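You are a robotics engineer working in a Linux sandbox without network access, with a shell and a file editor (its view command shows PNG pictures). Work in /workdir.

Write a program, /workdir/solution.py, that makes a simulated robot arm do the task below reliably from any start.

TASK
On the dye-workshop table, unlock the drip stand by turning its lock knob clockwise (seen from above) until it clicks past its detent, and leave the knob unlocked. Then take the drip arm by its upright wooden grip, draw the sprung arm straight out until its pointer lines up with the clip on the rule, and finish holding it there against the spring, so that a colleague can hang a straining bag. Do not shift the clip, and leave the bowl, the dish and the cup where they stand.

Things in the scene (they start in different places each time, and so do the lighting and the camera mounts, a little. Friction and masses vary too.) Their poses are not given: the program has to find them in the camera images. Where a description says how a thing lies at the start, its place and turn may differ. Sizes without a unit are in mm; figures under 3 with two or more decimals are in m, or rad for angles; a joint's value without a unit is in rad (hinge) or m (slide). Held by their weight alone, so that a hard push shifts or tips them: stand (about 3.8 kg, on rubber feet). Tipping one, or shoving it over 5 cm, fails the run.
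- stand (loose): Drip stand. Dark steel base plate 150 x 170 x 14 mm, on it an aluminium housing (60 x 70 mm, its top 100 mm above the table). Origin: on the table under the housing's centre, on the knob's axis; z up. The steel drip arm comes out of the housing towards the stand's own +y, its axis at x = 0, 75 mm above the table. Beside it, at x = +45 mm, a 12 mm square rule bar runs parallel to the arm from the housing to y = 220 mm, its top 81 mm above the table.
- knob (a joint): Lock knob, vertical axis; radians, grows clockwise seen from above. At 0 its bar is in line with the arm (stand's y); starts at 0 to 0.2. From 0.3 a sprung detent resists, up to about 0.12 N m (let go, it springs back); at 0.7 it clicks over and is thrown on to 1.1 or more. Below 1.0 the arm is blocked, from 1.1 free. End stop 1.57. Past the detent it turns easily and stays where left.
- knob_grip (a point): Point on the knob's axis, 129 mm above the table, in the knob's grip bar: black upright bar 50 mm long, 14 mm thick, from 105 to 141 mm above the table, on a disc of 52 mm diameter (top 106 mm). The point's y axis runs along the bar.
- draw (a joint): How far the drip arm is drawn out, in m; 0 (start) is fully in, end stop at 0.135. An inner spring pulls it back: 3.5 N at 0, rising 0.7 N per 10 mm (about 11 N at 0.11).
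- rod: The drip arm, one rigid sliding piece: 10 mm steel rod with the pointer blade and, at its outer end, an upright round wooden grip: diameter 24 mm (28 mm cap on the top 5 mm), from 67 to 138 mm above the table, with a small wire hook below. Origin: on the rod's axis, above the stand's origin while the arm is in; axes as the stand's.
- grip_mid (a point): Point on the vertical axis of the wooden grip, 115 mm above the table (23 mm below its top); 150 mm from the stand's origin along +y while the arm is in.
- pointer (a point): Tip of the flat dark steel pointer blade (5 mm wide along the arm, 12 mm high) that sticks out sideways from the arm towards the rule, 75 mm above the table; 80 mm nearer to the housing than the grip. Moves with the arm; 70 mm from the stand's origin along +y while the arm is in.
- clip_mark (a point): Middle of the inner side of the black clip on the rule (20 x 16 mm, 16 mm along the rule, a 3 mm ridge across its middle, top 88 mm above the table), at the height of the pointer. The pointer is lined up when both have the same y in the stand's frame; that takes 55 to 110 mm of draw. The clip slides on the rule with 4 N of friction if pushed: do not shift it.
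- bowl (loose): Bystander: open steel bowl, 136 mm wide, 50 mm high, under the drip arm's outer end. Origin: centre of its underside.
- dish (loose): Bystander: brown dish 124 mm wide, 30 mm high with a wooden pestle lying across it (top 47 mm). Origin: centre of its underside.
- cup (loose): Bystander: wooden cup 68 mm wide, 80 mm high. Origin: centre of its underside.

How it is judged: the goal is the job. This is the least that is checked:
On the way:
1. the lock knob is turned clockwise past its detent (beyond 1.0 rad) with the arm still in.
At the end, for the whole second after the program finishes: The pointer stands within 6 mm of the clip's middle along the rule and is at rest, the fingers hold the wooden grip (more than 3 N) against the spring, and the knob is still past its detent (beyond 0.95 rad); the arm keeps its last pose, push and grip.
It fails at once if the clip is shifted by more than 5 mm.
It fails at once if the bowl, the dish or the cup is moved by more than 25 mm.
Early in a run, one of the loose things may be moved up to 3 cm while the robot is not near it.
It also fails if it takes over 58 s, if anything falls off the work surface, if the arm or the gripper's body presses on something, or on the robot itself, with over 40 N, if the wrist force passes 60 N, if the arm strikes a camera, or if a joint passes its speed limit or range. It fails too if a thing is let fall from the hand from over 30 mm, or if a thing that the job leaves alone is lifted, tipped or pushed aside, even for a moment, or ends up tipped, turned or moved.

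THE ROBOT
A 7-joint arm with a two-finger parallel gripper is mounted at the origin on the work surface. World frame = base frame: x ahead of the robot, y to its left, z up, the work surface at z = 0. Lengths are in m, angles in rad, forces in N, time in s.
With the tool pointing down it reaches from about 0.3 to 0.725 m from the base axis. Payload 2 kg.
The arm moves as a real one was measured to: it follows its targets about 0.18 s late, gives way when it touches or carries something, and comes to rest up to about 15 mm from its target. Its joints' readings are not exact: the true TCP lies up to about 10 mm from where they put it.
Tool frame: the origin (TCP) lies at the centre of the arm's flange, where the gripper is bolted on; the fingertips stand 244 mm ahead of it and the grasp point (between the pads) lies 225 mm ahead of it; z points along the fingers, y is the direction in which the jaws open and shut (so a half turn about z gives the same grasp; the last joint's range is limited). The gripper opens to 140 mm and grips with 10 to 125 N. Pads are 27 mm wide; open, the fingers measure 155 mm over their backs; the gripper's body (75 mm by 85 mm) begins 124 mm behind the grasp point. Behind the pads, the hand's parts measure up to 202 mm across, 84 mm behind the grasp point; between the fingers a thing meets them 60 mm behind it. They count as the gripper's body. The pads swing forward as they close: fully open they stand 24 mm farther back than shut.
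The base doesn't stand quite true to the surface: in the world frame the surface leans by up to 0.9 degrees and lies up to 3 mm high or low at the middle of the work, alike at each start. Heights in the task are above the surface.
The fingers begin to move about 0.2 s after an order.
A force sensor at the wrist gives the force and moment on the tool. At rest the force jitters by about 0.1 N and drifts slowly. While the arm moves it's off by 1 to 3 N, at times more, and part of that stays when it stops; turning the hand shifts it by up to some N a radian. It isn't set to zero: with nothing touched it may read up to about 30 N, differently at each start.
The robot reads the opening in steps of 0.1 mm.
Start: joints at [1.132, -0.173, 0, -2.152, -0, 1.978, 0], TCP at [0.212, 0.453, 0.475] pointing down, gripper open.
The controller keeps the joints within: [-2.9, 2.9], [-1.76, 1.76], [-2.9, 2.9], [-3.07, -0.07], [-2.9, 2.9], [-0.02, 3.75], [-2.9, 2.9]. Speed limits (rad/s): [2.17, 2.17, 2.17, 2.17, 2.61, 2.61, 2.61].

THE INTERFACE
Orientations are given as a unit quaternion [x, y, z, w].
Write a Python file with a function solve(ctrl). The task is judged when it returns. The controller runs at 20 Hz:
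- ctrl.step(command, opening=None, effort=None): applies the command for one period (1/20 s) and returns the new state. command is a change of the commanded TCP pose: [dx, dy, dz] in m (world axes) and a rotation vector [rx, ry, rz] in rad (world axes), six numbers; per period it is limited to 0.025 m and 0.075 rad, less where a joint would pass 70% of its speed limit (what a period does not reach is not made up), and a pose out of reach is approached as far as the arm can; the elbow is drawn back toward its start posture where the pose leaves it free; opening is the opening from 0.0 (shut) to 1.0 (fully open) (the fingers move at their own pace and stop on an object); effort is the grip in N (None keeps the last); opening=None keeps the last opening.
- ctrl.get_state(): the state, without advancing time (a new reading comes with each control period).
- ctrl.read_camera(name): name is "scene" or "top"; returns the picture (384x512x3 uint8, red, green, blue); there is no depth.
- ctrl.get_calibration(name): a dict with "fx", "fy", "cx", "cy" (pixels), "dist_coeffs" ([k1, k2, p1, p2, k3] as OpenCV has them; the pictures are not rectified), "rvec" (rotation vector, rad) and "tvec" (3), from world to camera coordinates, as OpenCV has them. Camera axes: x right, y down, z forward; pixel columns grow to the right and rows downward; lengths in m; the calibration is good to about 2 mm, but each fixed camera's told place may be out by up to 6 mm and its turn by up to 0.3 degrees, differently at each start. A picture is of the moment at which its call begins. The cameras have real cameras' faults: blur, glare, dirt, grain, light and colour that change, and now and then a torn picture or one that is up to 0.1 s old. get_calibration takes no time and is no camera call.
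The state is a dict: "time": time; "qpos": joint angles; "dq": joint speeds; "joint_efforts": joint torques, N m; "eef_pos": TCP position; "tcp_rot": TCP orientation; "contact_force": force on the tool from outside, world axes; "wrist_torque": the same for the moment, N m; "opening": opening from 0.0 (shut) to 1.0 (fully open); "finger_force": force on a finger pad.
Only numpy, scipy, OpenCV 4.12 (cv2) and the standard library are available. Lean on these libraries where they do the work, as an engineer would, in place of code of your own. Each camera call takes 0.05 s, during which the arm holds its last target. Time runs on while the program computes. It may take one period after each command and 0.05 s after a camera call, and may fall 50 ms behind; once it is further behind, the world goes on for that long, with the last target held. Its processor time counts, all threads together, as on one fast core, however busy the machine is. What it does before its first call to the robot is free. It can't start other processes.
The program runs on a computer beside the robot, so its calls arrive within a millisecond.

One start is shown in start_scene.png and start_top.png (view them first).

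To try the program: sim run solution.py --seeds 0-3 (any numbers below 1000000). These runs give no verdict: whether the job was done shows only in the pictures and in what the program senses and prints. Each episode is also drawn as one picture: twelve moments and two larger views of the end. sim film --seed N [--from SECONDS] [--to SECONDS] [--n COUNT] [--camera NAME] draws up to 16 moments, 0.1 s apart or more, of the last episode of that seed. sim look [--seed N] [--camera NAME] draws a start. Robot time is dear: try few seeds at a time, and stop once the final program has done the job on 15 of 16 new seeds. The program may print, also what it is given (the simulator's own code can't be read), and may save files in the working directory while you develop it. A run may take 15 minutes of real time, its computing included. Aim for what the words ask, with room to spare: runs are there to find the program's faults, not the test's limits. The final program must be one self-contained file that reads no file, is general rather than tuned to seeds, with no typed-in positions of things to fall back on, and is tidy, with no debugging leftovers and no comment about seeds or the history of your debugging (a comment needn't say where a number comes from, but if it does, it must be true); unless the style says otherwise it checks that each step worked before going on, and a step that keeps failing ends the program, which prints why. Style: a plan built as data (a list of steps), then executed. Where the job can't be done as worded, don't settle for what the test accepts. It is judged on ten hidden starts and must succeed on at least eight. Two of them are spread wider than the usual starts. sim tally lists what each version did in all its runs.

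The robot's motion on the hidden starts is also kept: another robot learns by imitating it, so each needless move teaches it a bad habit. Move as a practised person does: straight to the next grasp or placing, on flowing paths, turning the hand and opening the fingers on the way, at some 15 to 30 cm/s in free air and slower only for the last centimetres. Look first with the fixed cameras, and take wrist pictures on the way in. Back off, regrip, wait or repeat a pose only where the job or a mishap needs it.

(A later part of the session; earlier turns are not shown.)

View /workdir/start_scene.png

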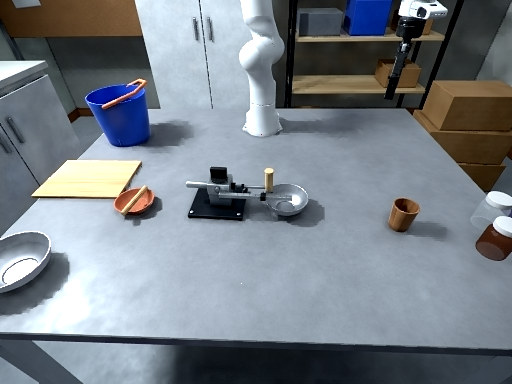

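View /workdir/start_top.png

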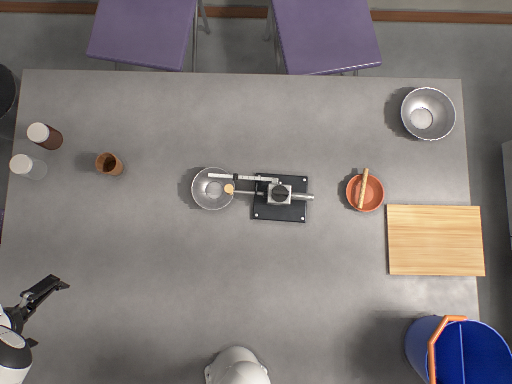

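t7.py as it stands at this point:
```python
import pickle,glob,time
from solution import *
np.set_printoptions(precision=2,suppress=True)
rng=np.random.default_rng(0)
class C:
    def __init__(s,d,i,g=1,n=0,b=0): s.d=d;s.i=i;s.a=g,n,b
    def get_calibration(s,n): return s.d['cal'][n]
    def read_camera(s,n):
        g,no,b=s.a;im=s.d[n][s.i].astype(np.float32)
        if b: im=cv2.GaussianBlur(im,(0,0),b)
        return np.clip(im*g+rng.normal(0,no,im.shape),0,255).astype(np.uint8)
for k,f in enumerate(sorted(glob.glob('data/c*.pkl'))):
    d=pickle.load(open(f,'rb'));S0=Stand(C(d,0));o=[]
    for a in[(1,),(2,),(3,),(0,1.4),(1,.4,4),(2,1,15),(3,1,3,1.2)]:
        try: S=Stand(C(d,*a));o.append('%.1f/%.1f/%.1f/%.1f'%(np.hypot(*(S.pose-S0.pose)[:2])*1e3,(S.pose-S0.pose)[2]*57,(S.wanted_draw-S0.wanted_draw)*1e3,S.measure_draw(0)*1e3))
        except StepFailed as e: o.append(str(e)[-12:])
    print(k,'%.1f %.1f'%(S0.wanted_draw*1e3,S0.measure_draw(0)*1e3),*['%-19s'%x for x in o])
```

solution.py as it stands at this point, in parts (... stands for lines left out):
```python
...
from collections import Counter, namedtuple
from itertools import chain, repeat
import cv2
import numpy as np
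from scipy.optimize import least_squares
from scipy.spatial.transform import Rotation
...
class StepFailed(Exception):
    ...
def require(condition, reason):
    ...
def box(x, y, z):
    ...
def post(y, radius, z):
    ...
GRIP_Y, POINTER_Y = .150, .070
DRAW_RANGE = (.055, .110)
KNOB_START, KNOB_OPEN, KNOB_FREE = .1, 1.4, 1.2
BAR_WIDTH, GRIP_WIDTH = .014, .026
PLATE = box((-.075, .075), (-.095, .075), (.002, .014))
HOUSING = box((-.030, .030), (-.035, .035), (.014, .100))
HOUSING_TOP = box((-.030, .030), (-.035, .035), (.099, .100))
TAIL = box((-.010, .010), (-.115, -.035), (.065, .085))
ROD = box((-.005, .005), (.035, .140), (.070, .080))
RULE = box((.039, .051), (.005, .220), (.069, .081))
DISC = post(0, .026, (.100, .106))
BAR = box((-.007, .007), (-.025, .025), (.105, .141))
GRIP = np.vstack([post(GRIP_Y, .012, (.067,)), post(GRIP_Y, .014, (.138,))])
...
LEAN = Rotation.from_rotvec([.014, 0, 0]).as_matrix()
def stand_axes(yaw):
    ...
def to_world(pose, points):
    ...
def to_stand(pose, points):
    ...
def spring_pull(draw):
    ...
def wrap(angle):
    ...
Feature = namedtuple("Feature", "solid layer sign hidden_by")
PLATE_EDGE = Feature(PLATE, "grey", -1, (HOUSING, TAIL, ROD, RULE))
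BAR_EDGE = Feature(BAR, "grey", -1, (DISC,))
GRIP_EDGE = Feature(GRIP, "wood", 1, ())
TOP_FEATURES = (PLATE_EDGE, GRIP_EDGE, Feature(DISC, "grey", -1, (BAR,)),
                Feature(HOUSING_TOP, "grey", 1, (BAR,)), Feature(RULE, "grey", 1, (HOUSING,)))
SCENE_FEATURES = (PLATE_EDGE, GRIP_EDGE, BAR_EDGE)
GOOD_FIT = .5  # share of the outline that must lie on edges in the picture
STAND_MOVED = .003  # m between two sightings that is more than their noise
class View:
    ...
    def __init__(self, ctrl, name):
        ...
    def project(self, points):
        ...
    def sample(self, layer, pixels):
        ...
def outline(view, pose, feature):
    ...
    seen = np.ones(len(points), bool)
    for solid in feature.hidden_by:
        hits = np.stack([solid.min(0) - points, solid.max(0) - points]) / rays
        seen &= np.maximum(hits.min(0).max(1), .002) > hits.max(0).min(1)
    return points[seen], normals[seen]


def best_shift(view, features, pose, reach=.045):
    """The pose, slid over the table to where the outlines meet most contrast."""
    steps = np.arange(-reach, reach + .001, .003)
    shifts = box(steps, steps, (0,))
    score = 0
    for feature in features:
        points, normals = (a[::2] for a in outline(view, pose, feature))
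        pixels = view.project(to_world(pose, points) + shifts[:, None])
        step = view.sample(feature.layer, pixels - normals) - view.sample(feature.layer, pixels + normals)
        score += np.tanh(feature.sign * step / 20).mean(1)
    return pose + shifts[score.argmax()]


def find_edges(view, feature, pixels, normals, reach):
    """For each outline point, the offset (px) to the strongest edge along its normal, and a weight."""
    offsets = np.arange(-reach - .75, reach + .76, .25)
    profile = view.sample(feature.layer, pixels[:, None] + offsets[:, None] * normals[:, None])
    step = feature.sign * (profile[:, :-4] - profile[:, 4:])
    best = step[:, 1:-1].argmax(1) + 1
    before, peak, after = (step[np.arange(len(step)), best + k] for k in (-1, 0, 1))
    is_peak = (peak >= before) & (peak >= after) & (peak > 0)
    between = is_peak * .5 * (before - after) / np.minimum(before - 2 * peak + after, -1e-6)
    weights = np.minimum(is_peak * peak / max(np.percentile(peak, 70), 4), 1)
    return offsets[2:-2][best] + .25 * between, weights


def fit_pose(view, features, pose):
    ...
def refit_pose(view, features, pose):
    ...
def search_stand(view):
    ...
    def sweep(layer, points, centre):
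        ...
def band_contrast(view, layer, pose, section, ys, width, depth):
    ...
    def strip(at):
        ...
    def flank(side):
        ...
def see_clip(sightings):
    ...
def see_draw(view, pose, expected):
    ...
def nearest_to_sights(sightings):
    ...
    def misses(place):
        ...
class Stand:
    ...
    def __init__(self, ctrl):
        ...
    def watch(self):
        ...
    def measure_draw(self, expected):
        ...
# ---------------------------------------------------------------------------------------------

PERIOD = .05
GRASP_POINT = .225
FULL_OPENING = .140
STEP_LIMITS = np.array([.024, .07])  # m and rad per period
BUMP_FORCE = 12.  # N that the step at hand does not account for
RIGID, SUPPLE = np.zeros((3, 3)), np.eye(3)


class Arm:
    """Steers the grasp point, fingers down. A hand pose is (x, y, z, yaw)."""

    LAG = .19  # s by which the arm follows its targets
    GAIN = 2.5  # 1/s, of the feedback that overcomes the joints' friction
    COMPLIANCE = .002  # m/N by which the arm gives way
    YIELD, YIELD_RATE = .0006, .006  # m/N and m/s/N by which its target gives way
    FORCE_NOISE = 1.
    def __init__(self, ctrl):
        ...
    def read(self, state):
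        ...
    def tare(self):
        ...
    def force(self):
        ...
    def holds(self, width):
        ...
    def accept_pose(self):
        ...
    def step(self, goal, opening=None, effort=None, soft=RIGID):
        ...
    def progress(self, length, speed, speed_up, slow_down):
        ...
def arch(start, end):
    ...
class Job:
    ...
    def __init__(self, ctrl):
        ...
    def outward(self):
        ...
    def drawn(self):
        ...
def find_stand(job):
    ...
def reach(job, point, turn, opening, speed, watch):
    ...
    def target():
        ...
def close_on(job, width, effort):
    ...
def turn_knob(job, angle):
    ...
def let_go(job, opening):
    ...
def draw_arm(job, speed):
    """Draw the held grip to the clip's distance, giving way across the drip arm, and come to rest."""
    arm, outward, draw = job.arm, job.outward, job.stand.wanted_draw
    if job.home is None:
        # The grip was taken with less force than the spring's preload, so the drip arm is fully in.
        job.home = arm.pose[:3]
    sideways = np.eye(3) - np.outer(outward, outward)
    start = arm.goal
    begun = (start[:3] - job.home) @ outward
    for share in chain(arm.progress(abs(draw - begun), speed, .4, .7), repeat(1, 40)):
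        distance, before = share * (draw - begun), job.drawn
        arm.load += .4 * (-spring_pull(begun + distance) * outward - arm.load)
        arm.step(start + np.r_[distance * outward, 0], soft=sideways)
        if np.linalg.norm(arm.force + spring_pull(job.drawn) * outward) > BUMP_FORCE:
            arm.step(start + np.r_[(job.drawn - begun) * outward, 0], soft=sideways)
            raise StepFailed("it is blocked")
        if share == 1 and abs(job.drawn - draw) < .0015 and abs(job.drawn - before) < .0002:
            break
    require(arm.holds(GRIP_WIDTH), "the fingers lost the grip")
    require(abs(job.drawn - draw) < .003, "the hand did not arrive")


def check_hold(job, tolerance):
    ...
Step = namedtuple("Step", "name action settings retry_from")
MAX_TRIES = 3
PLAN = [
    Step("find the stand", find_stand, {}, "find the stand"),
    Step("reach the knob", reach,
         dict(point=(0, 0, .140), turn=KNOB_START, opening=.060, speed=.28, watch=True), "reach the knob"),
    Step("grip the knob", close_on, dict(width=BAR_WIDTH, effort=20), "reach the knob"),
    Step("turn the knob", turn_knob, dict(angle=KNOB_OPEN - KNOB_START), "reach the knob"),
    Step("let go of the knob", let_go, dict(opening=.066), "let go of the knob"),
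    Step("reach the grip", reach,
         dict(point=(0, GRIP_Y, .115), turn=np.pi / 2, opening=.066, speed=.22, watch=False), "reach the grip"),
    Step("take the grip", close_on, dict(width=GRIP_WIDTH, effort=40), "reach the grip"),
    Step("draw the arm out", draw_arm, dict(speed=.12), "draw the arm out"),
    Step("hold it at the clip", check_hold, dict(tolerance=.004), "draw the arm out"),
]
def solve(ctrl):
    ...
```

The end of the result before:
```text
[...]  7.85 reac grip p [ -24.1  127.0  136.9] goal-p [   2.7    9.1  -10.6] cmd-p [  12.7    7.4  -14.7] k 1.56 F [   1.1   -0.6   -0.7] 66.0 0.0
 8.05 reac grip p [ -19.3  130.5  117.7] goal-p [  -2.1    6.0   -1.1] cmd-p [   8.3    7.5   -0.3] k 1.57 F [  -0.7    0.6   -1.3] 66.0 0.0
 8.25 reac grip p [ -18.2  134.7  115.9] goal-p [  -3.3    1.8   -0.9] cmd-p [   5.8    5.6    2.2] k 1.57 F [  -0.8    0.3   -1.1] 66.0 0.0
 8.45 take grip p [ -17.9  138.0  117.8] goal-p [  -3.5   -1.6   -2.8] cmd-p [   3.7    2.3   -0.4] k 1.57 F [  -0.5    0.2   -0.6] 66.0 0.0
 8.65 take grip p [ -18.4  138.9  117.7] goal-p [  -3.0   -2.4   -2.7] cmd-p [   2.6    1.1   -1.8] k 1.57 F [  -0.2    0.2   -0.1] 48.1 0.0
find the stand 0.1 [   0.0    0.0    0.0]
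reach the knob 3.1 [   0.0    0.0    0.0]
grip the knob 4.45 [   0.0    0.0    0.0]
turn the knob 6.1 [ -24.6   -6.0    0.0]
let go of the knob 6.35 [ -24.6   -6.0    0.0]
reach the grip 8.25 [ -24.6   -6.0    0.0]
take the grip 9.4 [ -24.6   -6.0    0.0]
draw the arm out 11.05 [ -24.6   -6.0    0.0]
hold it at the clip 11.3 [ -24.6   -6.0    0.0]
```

```bash
cd /workdir; python3 - <<'E'
s=open('solution.py').read()
def rep(a,b):
    global s
    assert a in s,a
    s=s.replace(a,b)
a=s.index("def best_shift");b=s.index("def find_edges")
s=s[:a]+'''def best_shift(view, features, pose):
    """The pose, slid a few centimetres and turned a little, at which the outlines meet most contrast."""
    steps = np.arange(-.044, .045, .004)
    slides, turns = box(steps, steps, [0]), box([0], [0], [-.1, 0, .1])
    score = np.zeros((len(turns), len(slides)))
    for feature in features:
        points, normals = (a[::2] for a in outline(view, pose, feature))
        for k, turn in enumerate(turns):
            pixels = view.project(to_world(pose + turn, points) + slides[:, None])
            step = view.sample(feature.layer, pixels - normals) - view.sample(feature.layer, pixels + normals)
            score[k] += np.tanh(feature.sign * step / 20).mean(1)
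    k, slide = np.unravel_index(score.argmax(), score.shape)
    return pose + turns[k] + slides[slide]


'''+s[b:]
rep("job.home = arm.pose[:3]\n","job.home = arm.pose[:3] + SLACK * outward\n")
rep("RIGID, SUPPLE =","SLACK = .001  # m by which the arm's readings overstate a draw, compared with the scene camera\nRIGID, SUPPLE =")
open('solution.py','w').write(s)
E
OMP_NUM_THREADS=1 python3 t7.py; cat > t8.py <<'E'
exec(open('t7.py').read().split('for k,f')[0])
bad=0;n=0
for k,f in enumerate(sorted(glob.glob('data/c*.pkl'))):
    d=pickle.load(open(f,'rb'));S=Stand(C(d,0));V=View(C(d,1),'scene');E=[]
    for i in range(12):
        a=rng.uniform(0,7);t=time.process_time();p,q=refit_pose(V,SCENE_FEATURES,S.scene_pose+[.03*np.cos(a),.03*np.sin(a),rng.uniform(-.15,.15)]);t=time.process_time()-t
        E.append(np.abs(p-S.scene_pose)*[1e3,1e3,57])
    print(k,np.max(E,0),round(t,3))
E
OMP_NUM_THREADS=1 python3 t8.py; cat solution.py; python3 -m pyflakes solution.py; awk 'length>120' solution.py
```

```text
0 100.5 0.0 0.1/-0.0/0.0/0.0    0.1/-0.0/0.0/0.0    0.0/-0.0/0.0/0.0    0.4/-0.0/0.5/0.0    0.0/0.0/0.5/1.0     0.0/0.0/0.5/0.0     0.2/-0.2/0.0/0.5   
1 108.5 0.0 0.0/0.0/0.0/0.0     0.0/0.0/0.0/0.0     0.0/0.0/0.0/0.0     0.3/0.0/0.0/0.0     0.0/-0.0/0.0/0.5    0.3/0.1/0.0/0.0     0.3/-0.1/0.5/0.0   
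2 65.0 0.0 0.1/0.0/0.0/0.0     0.3/0.0/-0.5/0.0    0.3/-0.0/0.0/0.0    0.2/0.0/-0.5/0.0    0.2/-0.0/0.0/1.0    0.2/0.0/-0.5/-4.5   0.7/-0.1/-0.5/0.5  
3 79.0 0.0 0.1/-0.0/0.0/0.0    0.1/-0.0/0.0/0.0    0.1/-0.0/0.0/0.0    0.2/-0.0/0.0/0.0    0.1/-0.0/-0.5/-1.5  0.3/0.0/-0.5/3.5    0.3/-0.1/-0.5/0.5  
4 78.5 0.0 0.1/0.0/0.0/0.0     0.1/-0.0/0.0/0.0    0.1/0.0/0.0/0.0     0.4/-0.0/0.5/0.0    0.3/0.0/0.0/0.0     0.3/0.0/0.0/4.5     0.3/-0.0/0.0/0.0   
5 74.5 0.0 0.0/0.0/0.0/0.0     0.1/-0.0/0.0/0.0    0.0/-0.0/0.0/0.0    0.0/0.0/0.0/0.0     0.1/-0.0/0.5/0.0    0.3/0.0/0.0/0.0     0.5/0.0/0.0/-4.0   
6 98.0 0.0 0.0/0.0/0.5/0.0     0.1/0.0/0.5/0.0     0.1/0.1/0.5/0.0     0.1/0.0/0.0/0.0     0.1/-0.0/0.5/-1.5   0.3/0.1/0.5/-3.0    0.3/-0.0/1.0/0.5   
7 85.5 0.0 0.0/-0.0/0.0/0.0    0.0/-0.0/0.0/0.0    0.1/-0.0/0.0/0.0    0.0/-0.0/0.0/0.0    0.1/-0.0/0.0/1.0    0.1/-0.1/0.0/0.0    0.1/-0.1/0.0/0.5   
8 80.0 0.0 0.0/0.0/0.0/0.0     0.0/0.0/0.0/0.0     0.0/0.0/0.0/0.0     0.6/-0.0/0.0/0.0    0.2/0.0/0.0/-0.5    0.3/-0.0/0.0/-1.0   0.9/-0.1/-0.5/0.0  
9 97.0 0.0 0.1/-0.1/0.0/0.0    0.1/-0.1/0.0/0.0    0.1/-0.1/0.0/0.0    0.1/-0.0/0.0/0.0    0.3/-0.1/0.0/0.0    0.3/-0.1/-0.5/1.0   0.4/-0.1/0.0/0.0   
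10 105.0 0.0 0.0/-0.0/0.0/0.0    0.0/-0.0/0.0/0.0    0.0/0.0/0.0/0.0     0.3/-0.0/0.0/0.0    0.2/0.0/0.0/-2.0    0.1/0.0/0.0/1.0     0.1/-0.1/0.0/-0.5  
11 98.5 0.0 0.2/-0.1/0.0/0.0    0.2/-0.1/0.0/0.0    0.1/-0.0/0.0/0.0    1.1/-0.2/0.5/0.0    0.2/-0.1/-1.0/-1.0  0.2/-0.0/0.0/-2.0   1.2/0.0/-2.0/-0.5  
12 80.0 0.0 0.2/-0.0/0.0/0.0    0.1/-0.0/0.0/0.0    0.3/-0.0/0.0/0.0    0.8/0.0/0.0/0.0     1.0/-0.0/0.0/-2.0   0.5/0.0/-0.5/2.5    0.6/-0.1/0.0/-0.5  
13 83.0 0.0 0.0/-0.0/0.0/0.0    0.1/0.0/0.0/0.0     0.2/-0.0/-0.5/0.0   0.2/-0.0/0.0/0.0    0.2/-0.0/0.0/0.5    0.3/0.0/0.0/3.0     0.5/-0.2/-0.5/0.0  
14 103.5 0.0 0.1/0.0/0.0/0.0     0.0/-0.0/0.0/0.0    0.1/-0.0/0.0/0.0    0.0/-0.0/0.0/0.0    0.4/-0.0/-0.5/-1.5  0.3/0.0/0.0/-1.0    0.6/-0.0/-1.0/0.5  
15 77.0 0.0 0.0/-0.0/0.0/0.0    0.1/0.0/0.5/0.0     0.1/0.0/0.5/0.0     0.3/0.0/0.5/0.0     0.2/-0.0/0.0/-1.5   0.1/0.0/0.5/-2.5    0.3/-0.1/0.5/0.0   
0 [0.1  0.06 0.05] 0.016
1 [0.19 0.13 0.12] 0.016
2 [0.27 0.28 0.48] 0.016
3 [0.36 0.15 0.37] 0.017
4 [0.42 0.12 0.41] 0.018
5 [10.13  2.28  3.44] 0.019
6 [0.21 0.07 0.15] 0.017
7 [0.19 0.14 0.21] 0.017
8 [0.24 0.24 0.18] 0.016
9 [0.36 0.17 0.28] 0.017
10 [0.19 0.13 0.32] 0.016
11 [1.1  0.3  0.32] 0.018
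12 [0.61 0.51 0.17] 0.018
13 [0.2  0.23 0.25] 0.016
14 [0.26 0.35 0.2 ] 0.017
15 [0.16 0.08 0.09] 0.017
"""Unlock the drip stand, then draw its arm out to the clip and hold it there.

The stand is found by fitting its outline to the pictures of both fixed cameras. The hand gives way
to contact forces while it grips, so the knob shows where the stand is in the arm's own readings.
The draw is made by the arm's readings and checked with the scene camera. PLAN lists the steps.
"""
from collections import Counter, namedtuple
from itertools import chain, repeat

import cv2
import numpy as np
from scipy.optimize import least_squares
from scipy.spatial.transform import Rotation

cv2.setNumThreads(1)


class StepFailed(Exception):
    """A step did not have the effect it should have had."""


def require(condition, reason):
    if not condition:
        raise StepFailed(reason)


# ---------------------------------------------------------------------------------------------
# The stand, in its own frame (m, rad)
# ---------------------------------------------------------------------------------------------

def box(x, y, z):
    return np.array([(a, b, c) for a in x for b in y for c in z])


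def post(y, radius, z):
    angles = np.linspace(0, 2 * np.pi, 20, endpoint=False)
    return np.array([(radius * np.cos(a), y + radius * np.sin(a), c) for a in angles for c in z])


GRIP_Y, POINTER_Y = .150, .070
DRAW_RANGE = (.055, .110)
KNOB_START, KNOB_OPEN, KNOB_FREE = .1, 1.4, 1.2
BAR_WIDTH, GRIP_WIDTH = .014, .026

PLATE = box((-.075, .075), (-.095, .075), (.002, .014))
HOUSING = box((-.030, .030), (-.035, .035), (.014, .100))
HOUSING_TOP = box((-.030, .030), (-.035, .035), (.099, .100))
TAIL = box((-.010, .010), (-.115, -.035), (.065, .085))
ROD = box((-.005, .005), (.035, .140), (.070, .080))
RULE = box((.039, .051), (.005, .220), (.069, .081))
DISC = post(0, .026, (.100, .106))
BAR = box((-.007, .007), (-.025, .025), (.105, .141))
GRIP = np.vstack([post(GRIP_Y, .012, (.067,)), post(GRIP_Y, .014, (.138,))])

# The lean of the work surface in the base frame, measured from camera fits of the stand.
LEAN = Rotation.from_rotvec([.014, 0, 0]).as_matrix()


def stand_axes(yaw):
    c, s = np.cos(yaw), np.sin(yaw)
    return LEAN @ [[c, -s, 0], [s, c, 0], [0, 0, 1]]


def to_world(pose, points):
    """Stand frame to world frame; a pose is (x, y, yaw) on the work surface."""
    return np.asarray(points) @ stand_axes(pose[2]).T + LEAN @ [pose[0], pose[1], 0]


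def to_stand(pose, points):
    return (points - to_world(pose, np.zeros(3))) @ stand_axes(pose[2])


def spring_pull(draw):
    return 3.5 + 70 * draw


def wrap(angle):
    return (angle + np.pi) % (2 * np.pi) - np.pi


# ---------------------------------------------------------------------------------------------
# Seeing
# ---------------------------------------------------------------------------------------------

# sign is +1 for a part that is brighter in its layer than its surroundings, -1 for a darker one.
Feature = namedtuple("Feature", "solid layer sign hidden_by")
PLATE_EDGE = Feature(PLATE, "grey", -1, (HOUSING, TAIL, ROD, RULE))
BAR_EDGE = Feature(BAR, "grey", -1, (DISC,))
GRIP_EDGE = Feature(GRIP, "wood", 1, ())
TOP_FEATURES = (PLATE_EDGE, GRIP_EDGE, Feature(DISC, "grey", -1, (BAR,)),
                Feature(HOUSING_TOP, "grey", 1, (BAR,)), Feature(RULE, "grey", 1, (HOUSING,)))
SCENE_FEATURES = (PLATE_EDGE, GRIP_EDGE, BAR_EDGE)
GOOD_FIT = .5  # share of the outline that must lie on edges in the picture
STAND_MOVED = .003  # m between two sightings that is more than their noise


class View:
    """A fresh picture from a fixed camera, as layers of brightness, its logarithm and wood colour."""

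    def __init__(self, ctrl, name):
        c = ctrl.get_calibration(name)
        self.matrix = np.array([[c["fx"], 0, c["cx"]], [0, c["fy"], c["cy"]], [0, 0, 1]])
        self.rotation = Rotation.from_rotvec(c["rvec"]).as_matrix()
        self.eye = -self.rotation.T @ c["tvec"]
        rgb = ctrl.read_camera(name)
        if np.any(c["dist_coeffs"]):
            rgb = cv2.undistort(rgb, self.matrix, np.asarray(c["dist_coeffs"]))
        rgb = cv2.GaussianBlur(rgb.astype(np.float32), (0, 0), .6)
        grey = cv2.cvtColor(rgb, cv2.COLOR_RGB2GRAY)
        self.layers = {"grey": grey, "log": np.log(grey + 20), "wood": rgb[..., 0] - rgb[..., 2]}

    def project(self, points):
        rays = (points - self.eye) @ (self.matrix @ self.rotation).T
        return rays[..., :2] / rays[..., 2:]

    def sample(self, layer, pixels):
        return cv2.remap(self.layers[layer], pixels.astype(np.float32), None,
                         cv2.INTER_LINEAR, borderMode=cv2.BORDER_REPLICATE)


def outline(view, pose, feature):
    """Stand-frame points on a feature's visible outline, and their outward normals in the picture."""
    pixels = view.project(to_world(pose, feature.solid))
    hull = cv2.convexHull(pixels.astype(np.float32), returnPoints=False).ravel()
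    hull = np.append(hull, hull[0])
    sides = np.diff(pixels[hull], axis=0)
    arc = np.append(0, np.cumsum(np.linalg.norm(sides, axis=1)))
    stations = np.arange(.75, arc[-1], 1.5)
    points = np.column_stack([np.interp(stations, arc, column) for column in feature.solid[hull].T])
    normals = sides[np.searchsorted(arc, stations) - 1][:, ::-1] * [1, -1]
    normals /= np.linalg.norm(normals, axis=1, keepdims=True)
    rays = to_stand(pose, view.eye) - points
    seen = np.ones(len(points), bool)
    for solid in feature.hidden_by:
        hits = np.stack([solid.min(0) - points, solid.max(0) - points]) / rays
        seen &= np.maximum(hits.min(0).max(1), .002) > hits.max(0).min(1)
    return points[seen], normals[seen]


def best_shift(view, features, pose):
    """The pose, slid a few centimetres and turned a little, at which the outlines meet most contrast."""
    steps = np.arange(-.044, .045, .004)
    slides, turns = box(steps, steps, [0]), box([0], [0], [-.1, 0, .1])
    score = np.zeros((len(turns), len(slides)))
    for feature in features:
        points, normals = (a[::2] for a in outline(view, pose, feature))
        for k, turn in enumerate(turns):
            pixels = view.project(to_world(pose + turn, points) + slides[:, None])
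            step = view.sample(feature.layer, pixels - normals) - view.sample(feature.layer, pixels + normals)
            score[k] += np.tanh(feature.sign * step / 20).mean(1)
    k, slide = np.unravel_index(score.argmax(), score.shape)
    return pose + turns[k] + slides[slide]


def find_edges(view, feature, pixels, normals, reach):
    """For each outline point, the offset (px) to the strongest edge along its normal, and a weight."""
    offsets = np.arange(-reach - .75, reach + .76, .25)
    profile = view.sample(feature.layer, pixels[:, None] + offsets[:, None] * normals[:, None])
    step = feature.sign * (profile[:, :-4] - profile[:, 4:])
    best = step[:, 1:-1].argmax(1) + 1
    before, peak, after = (step[np.arange(len(step)), best + k] for k in (-1, 0, 1))
    is_peak = (peak >= before) & (peak >= after) & (peak > 0)
    between = is_peak * .5 * (before - after) / np.minimum(before - 2 * peak + after, -1e-6)
    weights = np.minimum(is_peak * peak / max(np.percentile(peak, 70), 4), 1)
    return offsets[2:-2][best] + .25 * between, weights


def fit_pose(view, features, pose):
    """Refine a pose on the picture's edges. Returns it with the share of the outline that fits."""
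    outlines = [outline(view, pose, feature) for feature in features]
    points, normals = (np.vstack(part) for part in zip(*outlines))
    owner = np.repeat(np.arange(len(features)), [len(p) for p, _ in outlines])
    # Blur and glare make each part look a little larger or smaller, so its swell is fitted too.
    swell = np.eye(len(features))[owner]
    units = np.array([.003, .003, .03])
    for reach in (3, 2, 1.5):
        pixels = view.project(to_world(pose, points))
        edges = [find_edges(view, feature, pixels[owner == k], normals[owner == k], reach)
                 for k, feature in enumerate(features)]
        offsets, weights = (np.concatenate(part) for part in zip(*edges))
        slopes = [((view.project(to_world(pose + nudge, points)) - pixels) * normals).sum(1)
                  for nudge in np.diag(units)]
        model = np.column_stack([*slopes, swell])
        weighted = weights[:, None] * model
        change = least_squares(lambda x: weighted @ x - weights * offsets, np.zeros(model.shape[1]),
                               jac=lambda x: weighted.copy(), loss="soft_l1", f_scale=.3, max_nfev=6).x
        pose = pose + units * change[:3]
    return pose, np.mean((np.abs(model @ change - offsets) < .7) & (weights > .3))


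def refit_pose(view, features, pose):
    """As fit_pose, for a stand that may be some centimetres from the given pose."""
    return fit_pose(view, features, best_shift(view, features, pose))


def search_stand(view):
    """Likely poses in a top picture, best first: the knob by its rings, then the yaw by the arm."""
    cell, half = .004, 30
    xs, ys = np.arange(.1, .95, cell), np.arange(-.75, .75, cell)
    grid = box(xs, [0], [.1])[:, None] + box([0], ys, [0])
    radius = cell * np.hypot(*np.mgrid[-half:half + 1, -half:half + 1])
    rings = np.select([radius < .025, radius < .037, radius < .08], [0, 1.5, .15], 1).astype(np.float32)
    plan = view.sample("grey", view.project(grid))
    inner = np.s_[half - 11:-half + 11]  # the rings of the knob and the housing alone
    match = (cv2.matchTemplate(plan, rings, cv2.TM_CCOEFF_NORMED)
             + cv2.matchTemplate(plan[inner, inner], rings[inner, inner], cv2.TM_CCOEFF_NORMED))
    peaks = np.argwhere(match == cv2.dilate(match, np.ones((9, 9))))
    yaws = np.arange(-np.pi, np.pi, .04)
    turns = np.array([stand_axes(yaw).T for yaw in yaws])
    rule_and_tail = np.vstack([box([.045], [.04, .05, .06], [.081]), box([0], [-.05, -.06, -.07], [.08])])
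    bare_plate = box([-.06, -.04, .05], [-.075, -.06], [.014])

    def sweep(layer, points, centre):
        return view.sample(layer, view.project(points @ turns + centre))

    for i, j in peaks[np.argsort(-match[tuple(peaks.T)])[:5]] + half:
        centre = [xs[i], ys[j], 0]
        wood = (sweep("wood", post(GRIP_Y, .007, [.13]), centre).mean(1)
                - np.percentile(sweep("wood", post(GRIP_Y, .03, [.13]), centre), 85, axis=1))
        metal = sweep("grey", rule_and_tail, centre).mean(1) - sweep("grey", bare_plate, centre).mean(1)
        pose = np.array([xs[i], ys[j], yaws[np.argmax(np.maximum(wood, 0) + metal / 2)]])
        yield refit_pose(view, TOP_FEATURES, pose)[0]


def band_contrast(view, layer, pose, section, ys, width, depth):
    """For each of ys, how far a band of this width stands out from a strip along the stand's y.

    The strip's cross-section is given as points. Each of the band's edges is judged over `depth`
    to either side. A dark band gives a negative contrast.
    """
    def strip(at):
        return view.sample(layer, view.project(to_world(pose, section + box([0], at, [0])[:, None]))).mean(1)

    def flank(side):
        return np.mean([strip(ys + side * (width / 2 - d)) - strip(ys + side * (width / 2 + d))
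                        for d in np.arange(.001, depth, .002)], axis=0)

    near, far = flank(-1), flank(1)
    return (near + far) / 2 - np.sign(near + far) * np.abs(near - far) / 4


def see_clip(sightings):
    """The draw that the clip asks for, from the dark band on the rule in (view, pose, weight) sightings."""
    draws = np.arange(DRAW_RANGE[0] - .008, DRAW_RANGE[1] + .008, .0005)
    rule_top = box(np.linspace(.042, .050, 5), [POINTER_Y], [.082])
    darkness = sum(-weight * band_contrast(view, "log", pose, rule_top, draws, .016, .004)
                   for view, pose, weight in sightings)
    require(darkness.max() > .06, "the cameras do not show the clip")
    return draws[darkness.argmax()]


def see_draw(view, pose, expected):
    """How far the arm is drawn, from the foot of the wooden grip, below the fingers; NaN if unseen."""
    draws = expected + np.arange(-.012, .0121, .0005)
    foot = box([0], [GRIP_Y], np.linspace(.066, .090, 10))
    contrast = band_contrast(view, "wood", pose, foot, draws, .024, .010)
    best = contrast.argmax()
< truncated lines 290-298 >
        return np.concatenate([np.cross(to_world([*place, 0], middle) - at, at - eye) / np.linalg.norm(at - eye)
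                               for eye, at in sights])

    return least_squares(misses, sights[0][1][:2]).x


class Stand:
    """Where the stand is, and how far its arm is to be drawn."""

    def __init__(self, ctrl):
        self.ctrl = ctrl
        top, scene = View(ctrl, "top"), View(ctrl, "scene")
        for guess in search_stand(top):
            top_pose, top_fit = fit_pose(top, TOP_FEATURES, guess)
            scene_pose, scene_fit = refit_pose(scene, SCENE_FEATURES, top_pose)
            if min(top_fit, scene_fit) > GOOD_FIT and abs(scene_pose[2] - top_pose[2]) < .06:
                break
        else:
            raise StepFailed("the cameras do not show it")
        sightings = [(top, top_pose, .75), (scene, scene_pose, .25)]
        self.pose = np.r_[nearest_to_sights(sightings), top_pose[2]]
        self.scene_pose = self.last_seen = scene_pose
        self.wanted_draw = see_clip(sightings)
        self.draw_zeros = [see_draw(scene, scene_pose, 0)]  # what the camera reads with the arm in

    def watch(self):
        """Follow the stand if someone moves it. True if a move waits for a second picture to confirm it."""
        view = View(self.ctrl, "scene")
        pose, fit = refit_pose(view, SCENE_FEATURES, self.scene_pose)
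        if fit < GOOD_FIT:
            return False
        self.draw_zeros.append(see_draw(view, pose, 0))
        moved = np.hypot(*(pose - self.scene_pose)[:2]) > STAND_MOVED
        confirmed = np.hypot(*(pose - self.last_seen)[:2]) < STAND_MOVED
        self.last_seen = pose
        if moved and confirmed:
            self.pose += pose - self.scene_pose
            self.scene_pose = pose
        return moved and not confirmed

    def measure_draw(self, expected):
        """The draw as the scene camera sees it now, or NaN."""
        view = View(self.ctrl, "scene")
        pose, fit = fit_pose(view, [PLATE_EDGE], self.scene_pose)
        slid = fit > GOOD_FIT and np.hypot(*(pose - self.scene_pose)[:2]) > STAND_MOVED
        zero = np.median(np.nan_to_num(self.draw_zeros))
        return see_draw(view, pose if slid else self.scene_pose, expected) - zero


# ---------------------------------------------------------------------------------------------
# Moving
# ---------------------------------------------------------------------------------------------

PERIOD = .05
GRASP_POINT = .225
FULL_OPENING = .140
STEP_LIMITS = np.array([.024, .07])  # m and rad per period
BUMP_FORCE = 12.  # N that the step at hand does not account for
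SLACK = .001  # m by which the arm's readings overstate a draw, compared with the scene camera
RIGID, SUPPLE = np.zeros((3, 3)), np.eye(3)


class Arm:
    """Steers the grasp point, fingers down. A hand pose is (x, y, z, yaw)."""

    LAG = .19  # s by which the arm follows its targets
    GAIN = 2.5  # 1/s, of the feedback that overcomes the joints' friction
    COMPLIANCE = .002  # m/N by which the arm gives way
    YIELD, YIELD_RATE = .0006, .006  # m/N and m/s/N by which its target gives way
    FORCE_NOISE = 1.

    def __init__(self, ctrl):
        self.ctrl = ctrl
        self.pose = np.zeros(4)
        self.forces = []
        self.read(ctrl.get_state())
        self.tare()
        self.accept_pose()
        self.owed, self.offset, self.load = np.zeros(4), np.zeros(4), np.zeros(3)

    def read(self, state):
        axes = Rotation.from_quat(state["tcp_rot"]).as_matrix()
        yaw = self.pose[3] + wrap(np.arctan2(axes[1, 0], axes[0, 0]) - self.pose[3])
        self.pose = np.r_[state["eef_pos"] + GRASP_POINT * axes[:, 2], yaw]
        self.time, self.opening = state["time"], state["opening"] * FULL_OPENING
        self.finger_force = state["finger_force"]
        self.forces.append(state["contact_force"])

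    def tare(self):
        self.force_zero = np.mean(self.forces[-4:], axis=0)

    @property
    def force(self):
        return np.mean(self.forces[-2:], axis=0) - self.force_zero

    def holds(self, width):
        return abs(self.opening - width) < .005 and self.finger_force > 5

    def accept_pose(self):
        """Make the place where the hand is its goal."""
        self.goal = self.pose.copy()
        self.trail = [np.r_[self.time, self.goal]]

    def step(self, goal, opening=None, effort=None, soft=RIGID):
        """One period towards a hand pose, leaning against self.load.

        Along the directions that the projection `soft` picks out, the hand gives way to force instead.
        """
        times, *history = np.array(self.trail[-20:]).T
        error = [np.interp(self.time - self.LAG, times, column) for column in history] - self.pose
        error[:3] -= soft @ error[:3]
        push = np.r_[soft @ self.force, 0]
        push *= max(0, 1 - self.FORCE_NOISE / max(np.linalg.norm(push), 1e-9))
        offset = self.YIELD * push - self.COMPLIANCE * np.r_[self.load, 0]
        self.owed += goal - self.goal + offset - self.offset + PERIOD * (self.GAIN * error + self.YIELD_RATE * push)
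        sizes = np.array([np.linalg.norm(self.owed[:3]), abs(self.owed[3])])
        move = self.owed / max(1, *(sizes / STEP_LIMITS))
        self.owed -= move
        self.read(self.ctrl.step([*move[:3], 0, 0, move[3]], opening and opening / FULL_OPENING, effort))
        self.trail += [np.r_[self.time - .99 * PERIOD, self.goal], np.r_[self.time, goal]]
        self.goal, self.offset = np.array(goal), offset

    def progress(self, length, speed, speed_up, slow_down):
        """Yield the share of a path that is due in each period, with smooth ramps of these times."""
        duration = max(length / speed + (speed_up + slow_down) / 2, speed_up + slow_down)
        times = np.linspace(0, duration, 200)
        ramps = np.clip(np.minimum(times / speed_up, (duration - times) / slow_down), 0, 1)
        covered = np.cumsum(np.sin(np.pi / 2 * ramps) ** 2)
        start, share = self.ctrl.get_state()["time"], 0
        while share < 1:
            share = np.interp(self.ctrl.get_state()["time"] + PERIOD - start, times, covered / covered[-1])
            yield share


def arch(start, end):
    """A curve clear of the stand that comes down on its end, as points and their distances along it."""
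    height = max(start[2], .235)
    departure = np.r_[start[:2] if start[2] < .19 else (start[:2] + end[:2]) / 2, height]
    above_end = np.r_[end[:2], height]
    t = np.linspace(0, 1, 100)[:, None]
    points = (1 - t) ** 3 * start + 3 * t * (1 - t) * ((1 - t) * departure + t * above_end) + t ** 3 * end
    return points, np.append(0, np.cumsum(np.linalg.norm(np.diff(points, axis=0), axis=1)))


# ---------------------------------------------------------------------------------------------
# The steps
# ---------------------------------------------------------------------------------------------

class Job:
    """What the steps share."""

    def __init__(self, ctrl):
        self.ctrl = ctrl
        self.arm = Arm(ctrl)
        self.stand = None
        self.across = None  # hand yaw, less the stand's, that puts the jaws across the drip arm
        self.home = None  # the grasp point when it holds the grip with the drip arm fully in

    @property
    def outward(self):
        return stand_axes(self.stand.pose[2])[:, 1]

    @property
    def drawn(self):
        return (self.arm.pose[:3] - self.home) @ self.outward


def find_stand(job):
    job.stand = Stand(job.ctrl)
    x, y, yaw = job.stand.pose
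    # Of the two equal grasps, take the one that keeps the last joint nearer to mid-range.
    job.across = np.pi / 2 + np.pi * np.round((np.arctan2(y, x) - yaw - np.pi / 4) / np.pi)


def reach(job, point, turn, opening, speed, watch):
    """Arch over to a point of the stand, with the jaws turned clockwise from across the drip arm."""
    arm, stand = job.arm, job.stand

    def target():
        return np.r_[to_world(stand.pose, point), stand.pose[2] + job.across - turn]

    arm.accept_pose()
    start, end = arm.goal, target()
    points, distances = arch(start[:3], end[:3])
    followed, next_look = np.zeros(4), arm.time + .5
    for share in chain(arm.progress(distances[-1], speed, .5, 1.), repeat(1, 30)):
        place = [np.interp(share * distances[-1], distances, column) for column in points.T]
        followed += .3 * (target() - end - followed)
        arm.step(np.r_[place, start[3] + share * (end[3] - start[3])] + followed, opening)
        remaining = (1 - share) * distances[-1]
        if remaining > .08:  # the force sensor's zero wanders as the hand travels and turns
            arm.tare()
        if np.linalg.norm(arm.force) > BUMP_FORCE:
            arm.step(arm.pose)
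            raise StepFailed("the hand met something")
        if share == 1 and np.linalg.norm((arm.pose - target())[:3]) < .007:
            return
        if watch and arm.time > next_look and remaining > .03:
            next_look = arm.time + (0 if stand.watch() else .35)
    raise StepFailed("the hand did not arrive")


def close_on(job, width, effort):
    """Close gently on a part, letting the first finger that touches it centre the hand."""
    arm = job.arm
    jaw = np.array([-np.sin(arm.goal[3]), np.cos(arm.goal[3]), 0])
    opening, soft = arm.opening, RIGID
    for period in range(50):
        if period == 6:  # the hand is at rest and the fingers are still clear
            arm.tare()
            soft = np.outer(jaw, jaw)
        opening = max(opening - (.005 if opening > width + .03 else .003), .001)
        arm.step(arm.goal, opening, effort, soft)
        if arm.holds(width) and abs(arm.force @ jaw) < spring_pull(0) - 1:
            arm.step(arm.goal, .001, soft=soft)
            arm.accept_pose()
            return
    raise StepFailed(f"the fingers stand at {arm.opening * 1000:.0f} mm, on a part of {width * 1000:.0f} mm")


def turn_knob(job, angle):
    """Turn the knob clockwise, and learn from it where the stand is in the arm's readings."""
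    arm, stand = job.arm, job.stand
    start, track = arm.goal, []
    for share in chain(arm.progress(angle, 1.1, .3, .4), repeat(1, 2)):
        arm.step(start - [0, 0, 0, share * angle], soft=SUPPLE)
        track.append(arm.pose)
        require(np.linalg.norm(arm.force) < 1.5 * BUMP_FORCE, "it resists too much")
    require(arm.holds(BAR_WIDTH), "the fingers lost its bar")
    require(KNOB_START + start[3] - arm.pose[3] > KNOB_FREE, "it did not go far enough")
    # The plane midway between the jaws held the knob's axis all through the turn.
    track = np.array(track)
    jaws = np.column_stack([-np.sin(track[:, 3]), np.cos(track[:, 3])])
    seen = to_world(stand.pose, [0, 0, .13])[:2]
    stand.pose[:2] += np.linalg.lstsq(jaws, (jaws * (track[:, :2] - seen)).sum(1), rcond=None)[0]


def let_go(job, opening):
    arm = job.arm
    for _ in range(20):
        arm.step(arm.goal, opening, soft=SUPPLE)
        if arm.finger_force < 1:
            return
    raise StepFailed("the fingers did not open")


def draw_arm(job, speed):
    """Draw the held grip to the clip's distance, giving way across the drip arm, and come to rest."""
    arm, outward, draw = job.arm, job.outward, job.stand.wanted_draw
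    if job.home is None:
        # The grip was taken with less force than the spring's preload, so the drip arm is fully in.
        job.home = arm.pose[:3] + SLACK * outward
    sideways = np.eye(3) - np.outer(outward, outward)
    start = arm.goal
    begun = (start[:3] - job.home) @ outward
    for share in chain(arm.progress(abs(draw - begun), speed, .4, .7), repeat(1, 40)):
        distance, before = share * (draw - begun), job.drawn
        arm.load += .4 * (-spring_pull(begun + distance) * outward - arm.load)
        arm.step(start + np.r_[distance * outward, 0], soft=sideways)
        if np.linalg.norm(arm.force + spring_pull(job.drawn) * outward) > BUMP_FORCE:
            arm.step(start + np.r_[(job.drawn - begun) * outward, 0], soft=sideways)
            raise StepFailed("it is blocked")
        if share == 1 and abs(job.drawn - draw) < .0015 and abs(job.drawn - before) < .0002:
            break
    require(arm.holds(GRIP_WIDTH), "the fingers lost the grip")
    require(abs(job.drawn - draw) < .003, "the hand did not arrive")


def check_hold(job, tolerance):
    """Check by force and by sight that the drip arm is held at the clip."""
    stand = job.stand
    require(-job.arm.force @ job.outward > spring_pull(job.drawn) / 2, "the spring does not pull at the hand")
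    seen = [stand.measure_draw(job.drawn) for _ in range(5)]
    print(f"Draw wanted {stand.wanted_draw * 1000:.1f} mm, by the arm's readings {job.drawn * 1000:.1f} mm.")
    if np.isnan(seen).sum() > 2 or np.nanstd(seen) > tolerance / 2:
        print("The scene camera does not show the grip clearly enough to confirm it.")
        return
    miss = np.nanmedian(seen) - stand.wanted_draw
    if abs(miss) > tolerance:
        # Camera and readings are trusted alike, so the next draw aims midway between them.
        job.home = job.home + (job.drawn - np.nanmedian(seen)) / 2 * job.outward
        raise StepFailed(f"the camera sees the pointer {miss * 1000:+.1f} mm from the clip")
    print(f"The camera sees the pointer {miss * 1000:+.1f} mm from the clip.")


# A step that fails sends the plan back to the step named in retry_from.
Step = namedtuple("Step", "name action settings retry_from")
MAX_TRIES = 3
PLAN = [
    Step("find the stand", find_stand, {}, "find the stand"),
    Step("reach the knob", reach,
         dict(point=(0, 0, .140), turn=KNOB_START, opening=.060, speed=.28, watch=True), "reach the knob"),
    Step("grip the knob", close_on, dict(width=BAR_WIDTH, effort=20), "reach the knob"),
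    Step("turn the knob", turn_knob, dict(angle=KNOB_OPEN - KNOB_START), "reach the knob"),
    Step("let go of the knob", let_go, dict(opening=.066), "let go of the knob"),
    Step("reach the grip", reach,
         dict(point=(0, GRIP_Y, .115), turn=np.pi / 2, opening=.066, speed=.22, watch=False), "reach the grip"),
    Step("take the grip", close_on, dict(width=GRIP_WIDTH, effort=40), "reach the grip"),
    Step("draw the arm out", draw_arm, dict(speed=.12), "draw the arm out"),
    Step("hold it at the clip", check_hold, dict(tolerance=.004), "draw the arm out"),
]


def solve(ctrl):
    job = Job(ctrl)
    names = [step.name for step in PLAN]
    failures = Counter()
    index = 0
    while index < len(PLAN):
        step = PLAN[index]
        try:
            step.action(job, **step.settings)
            index += 1
        except StepFailed as reason:
            failures[step.name] += 1
            if failures[step.name] == MAX_TRIES:
                print(f"Stopped: could not {step.name}: {reason}.")
                return
            print(f"Trying again to {step.name}: {reason}.")
            index = names.index(step.retry_from)
    print("Done: the knob is unlocked and the drip arm is held at the clip.")
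```

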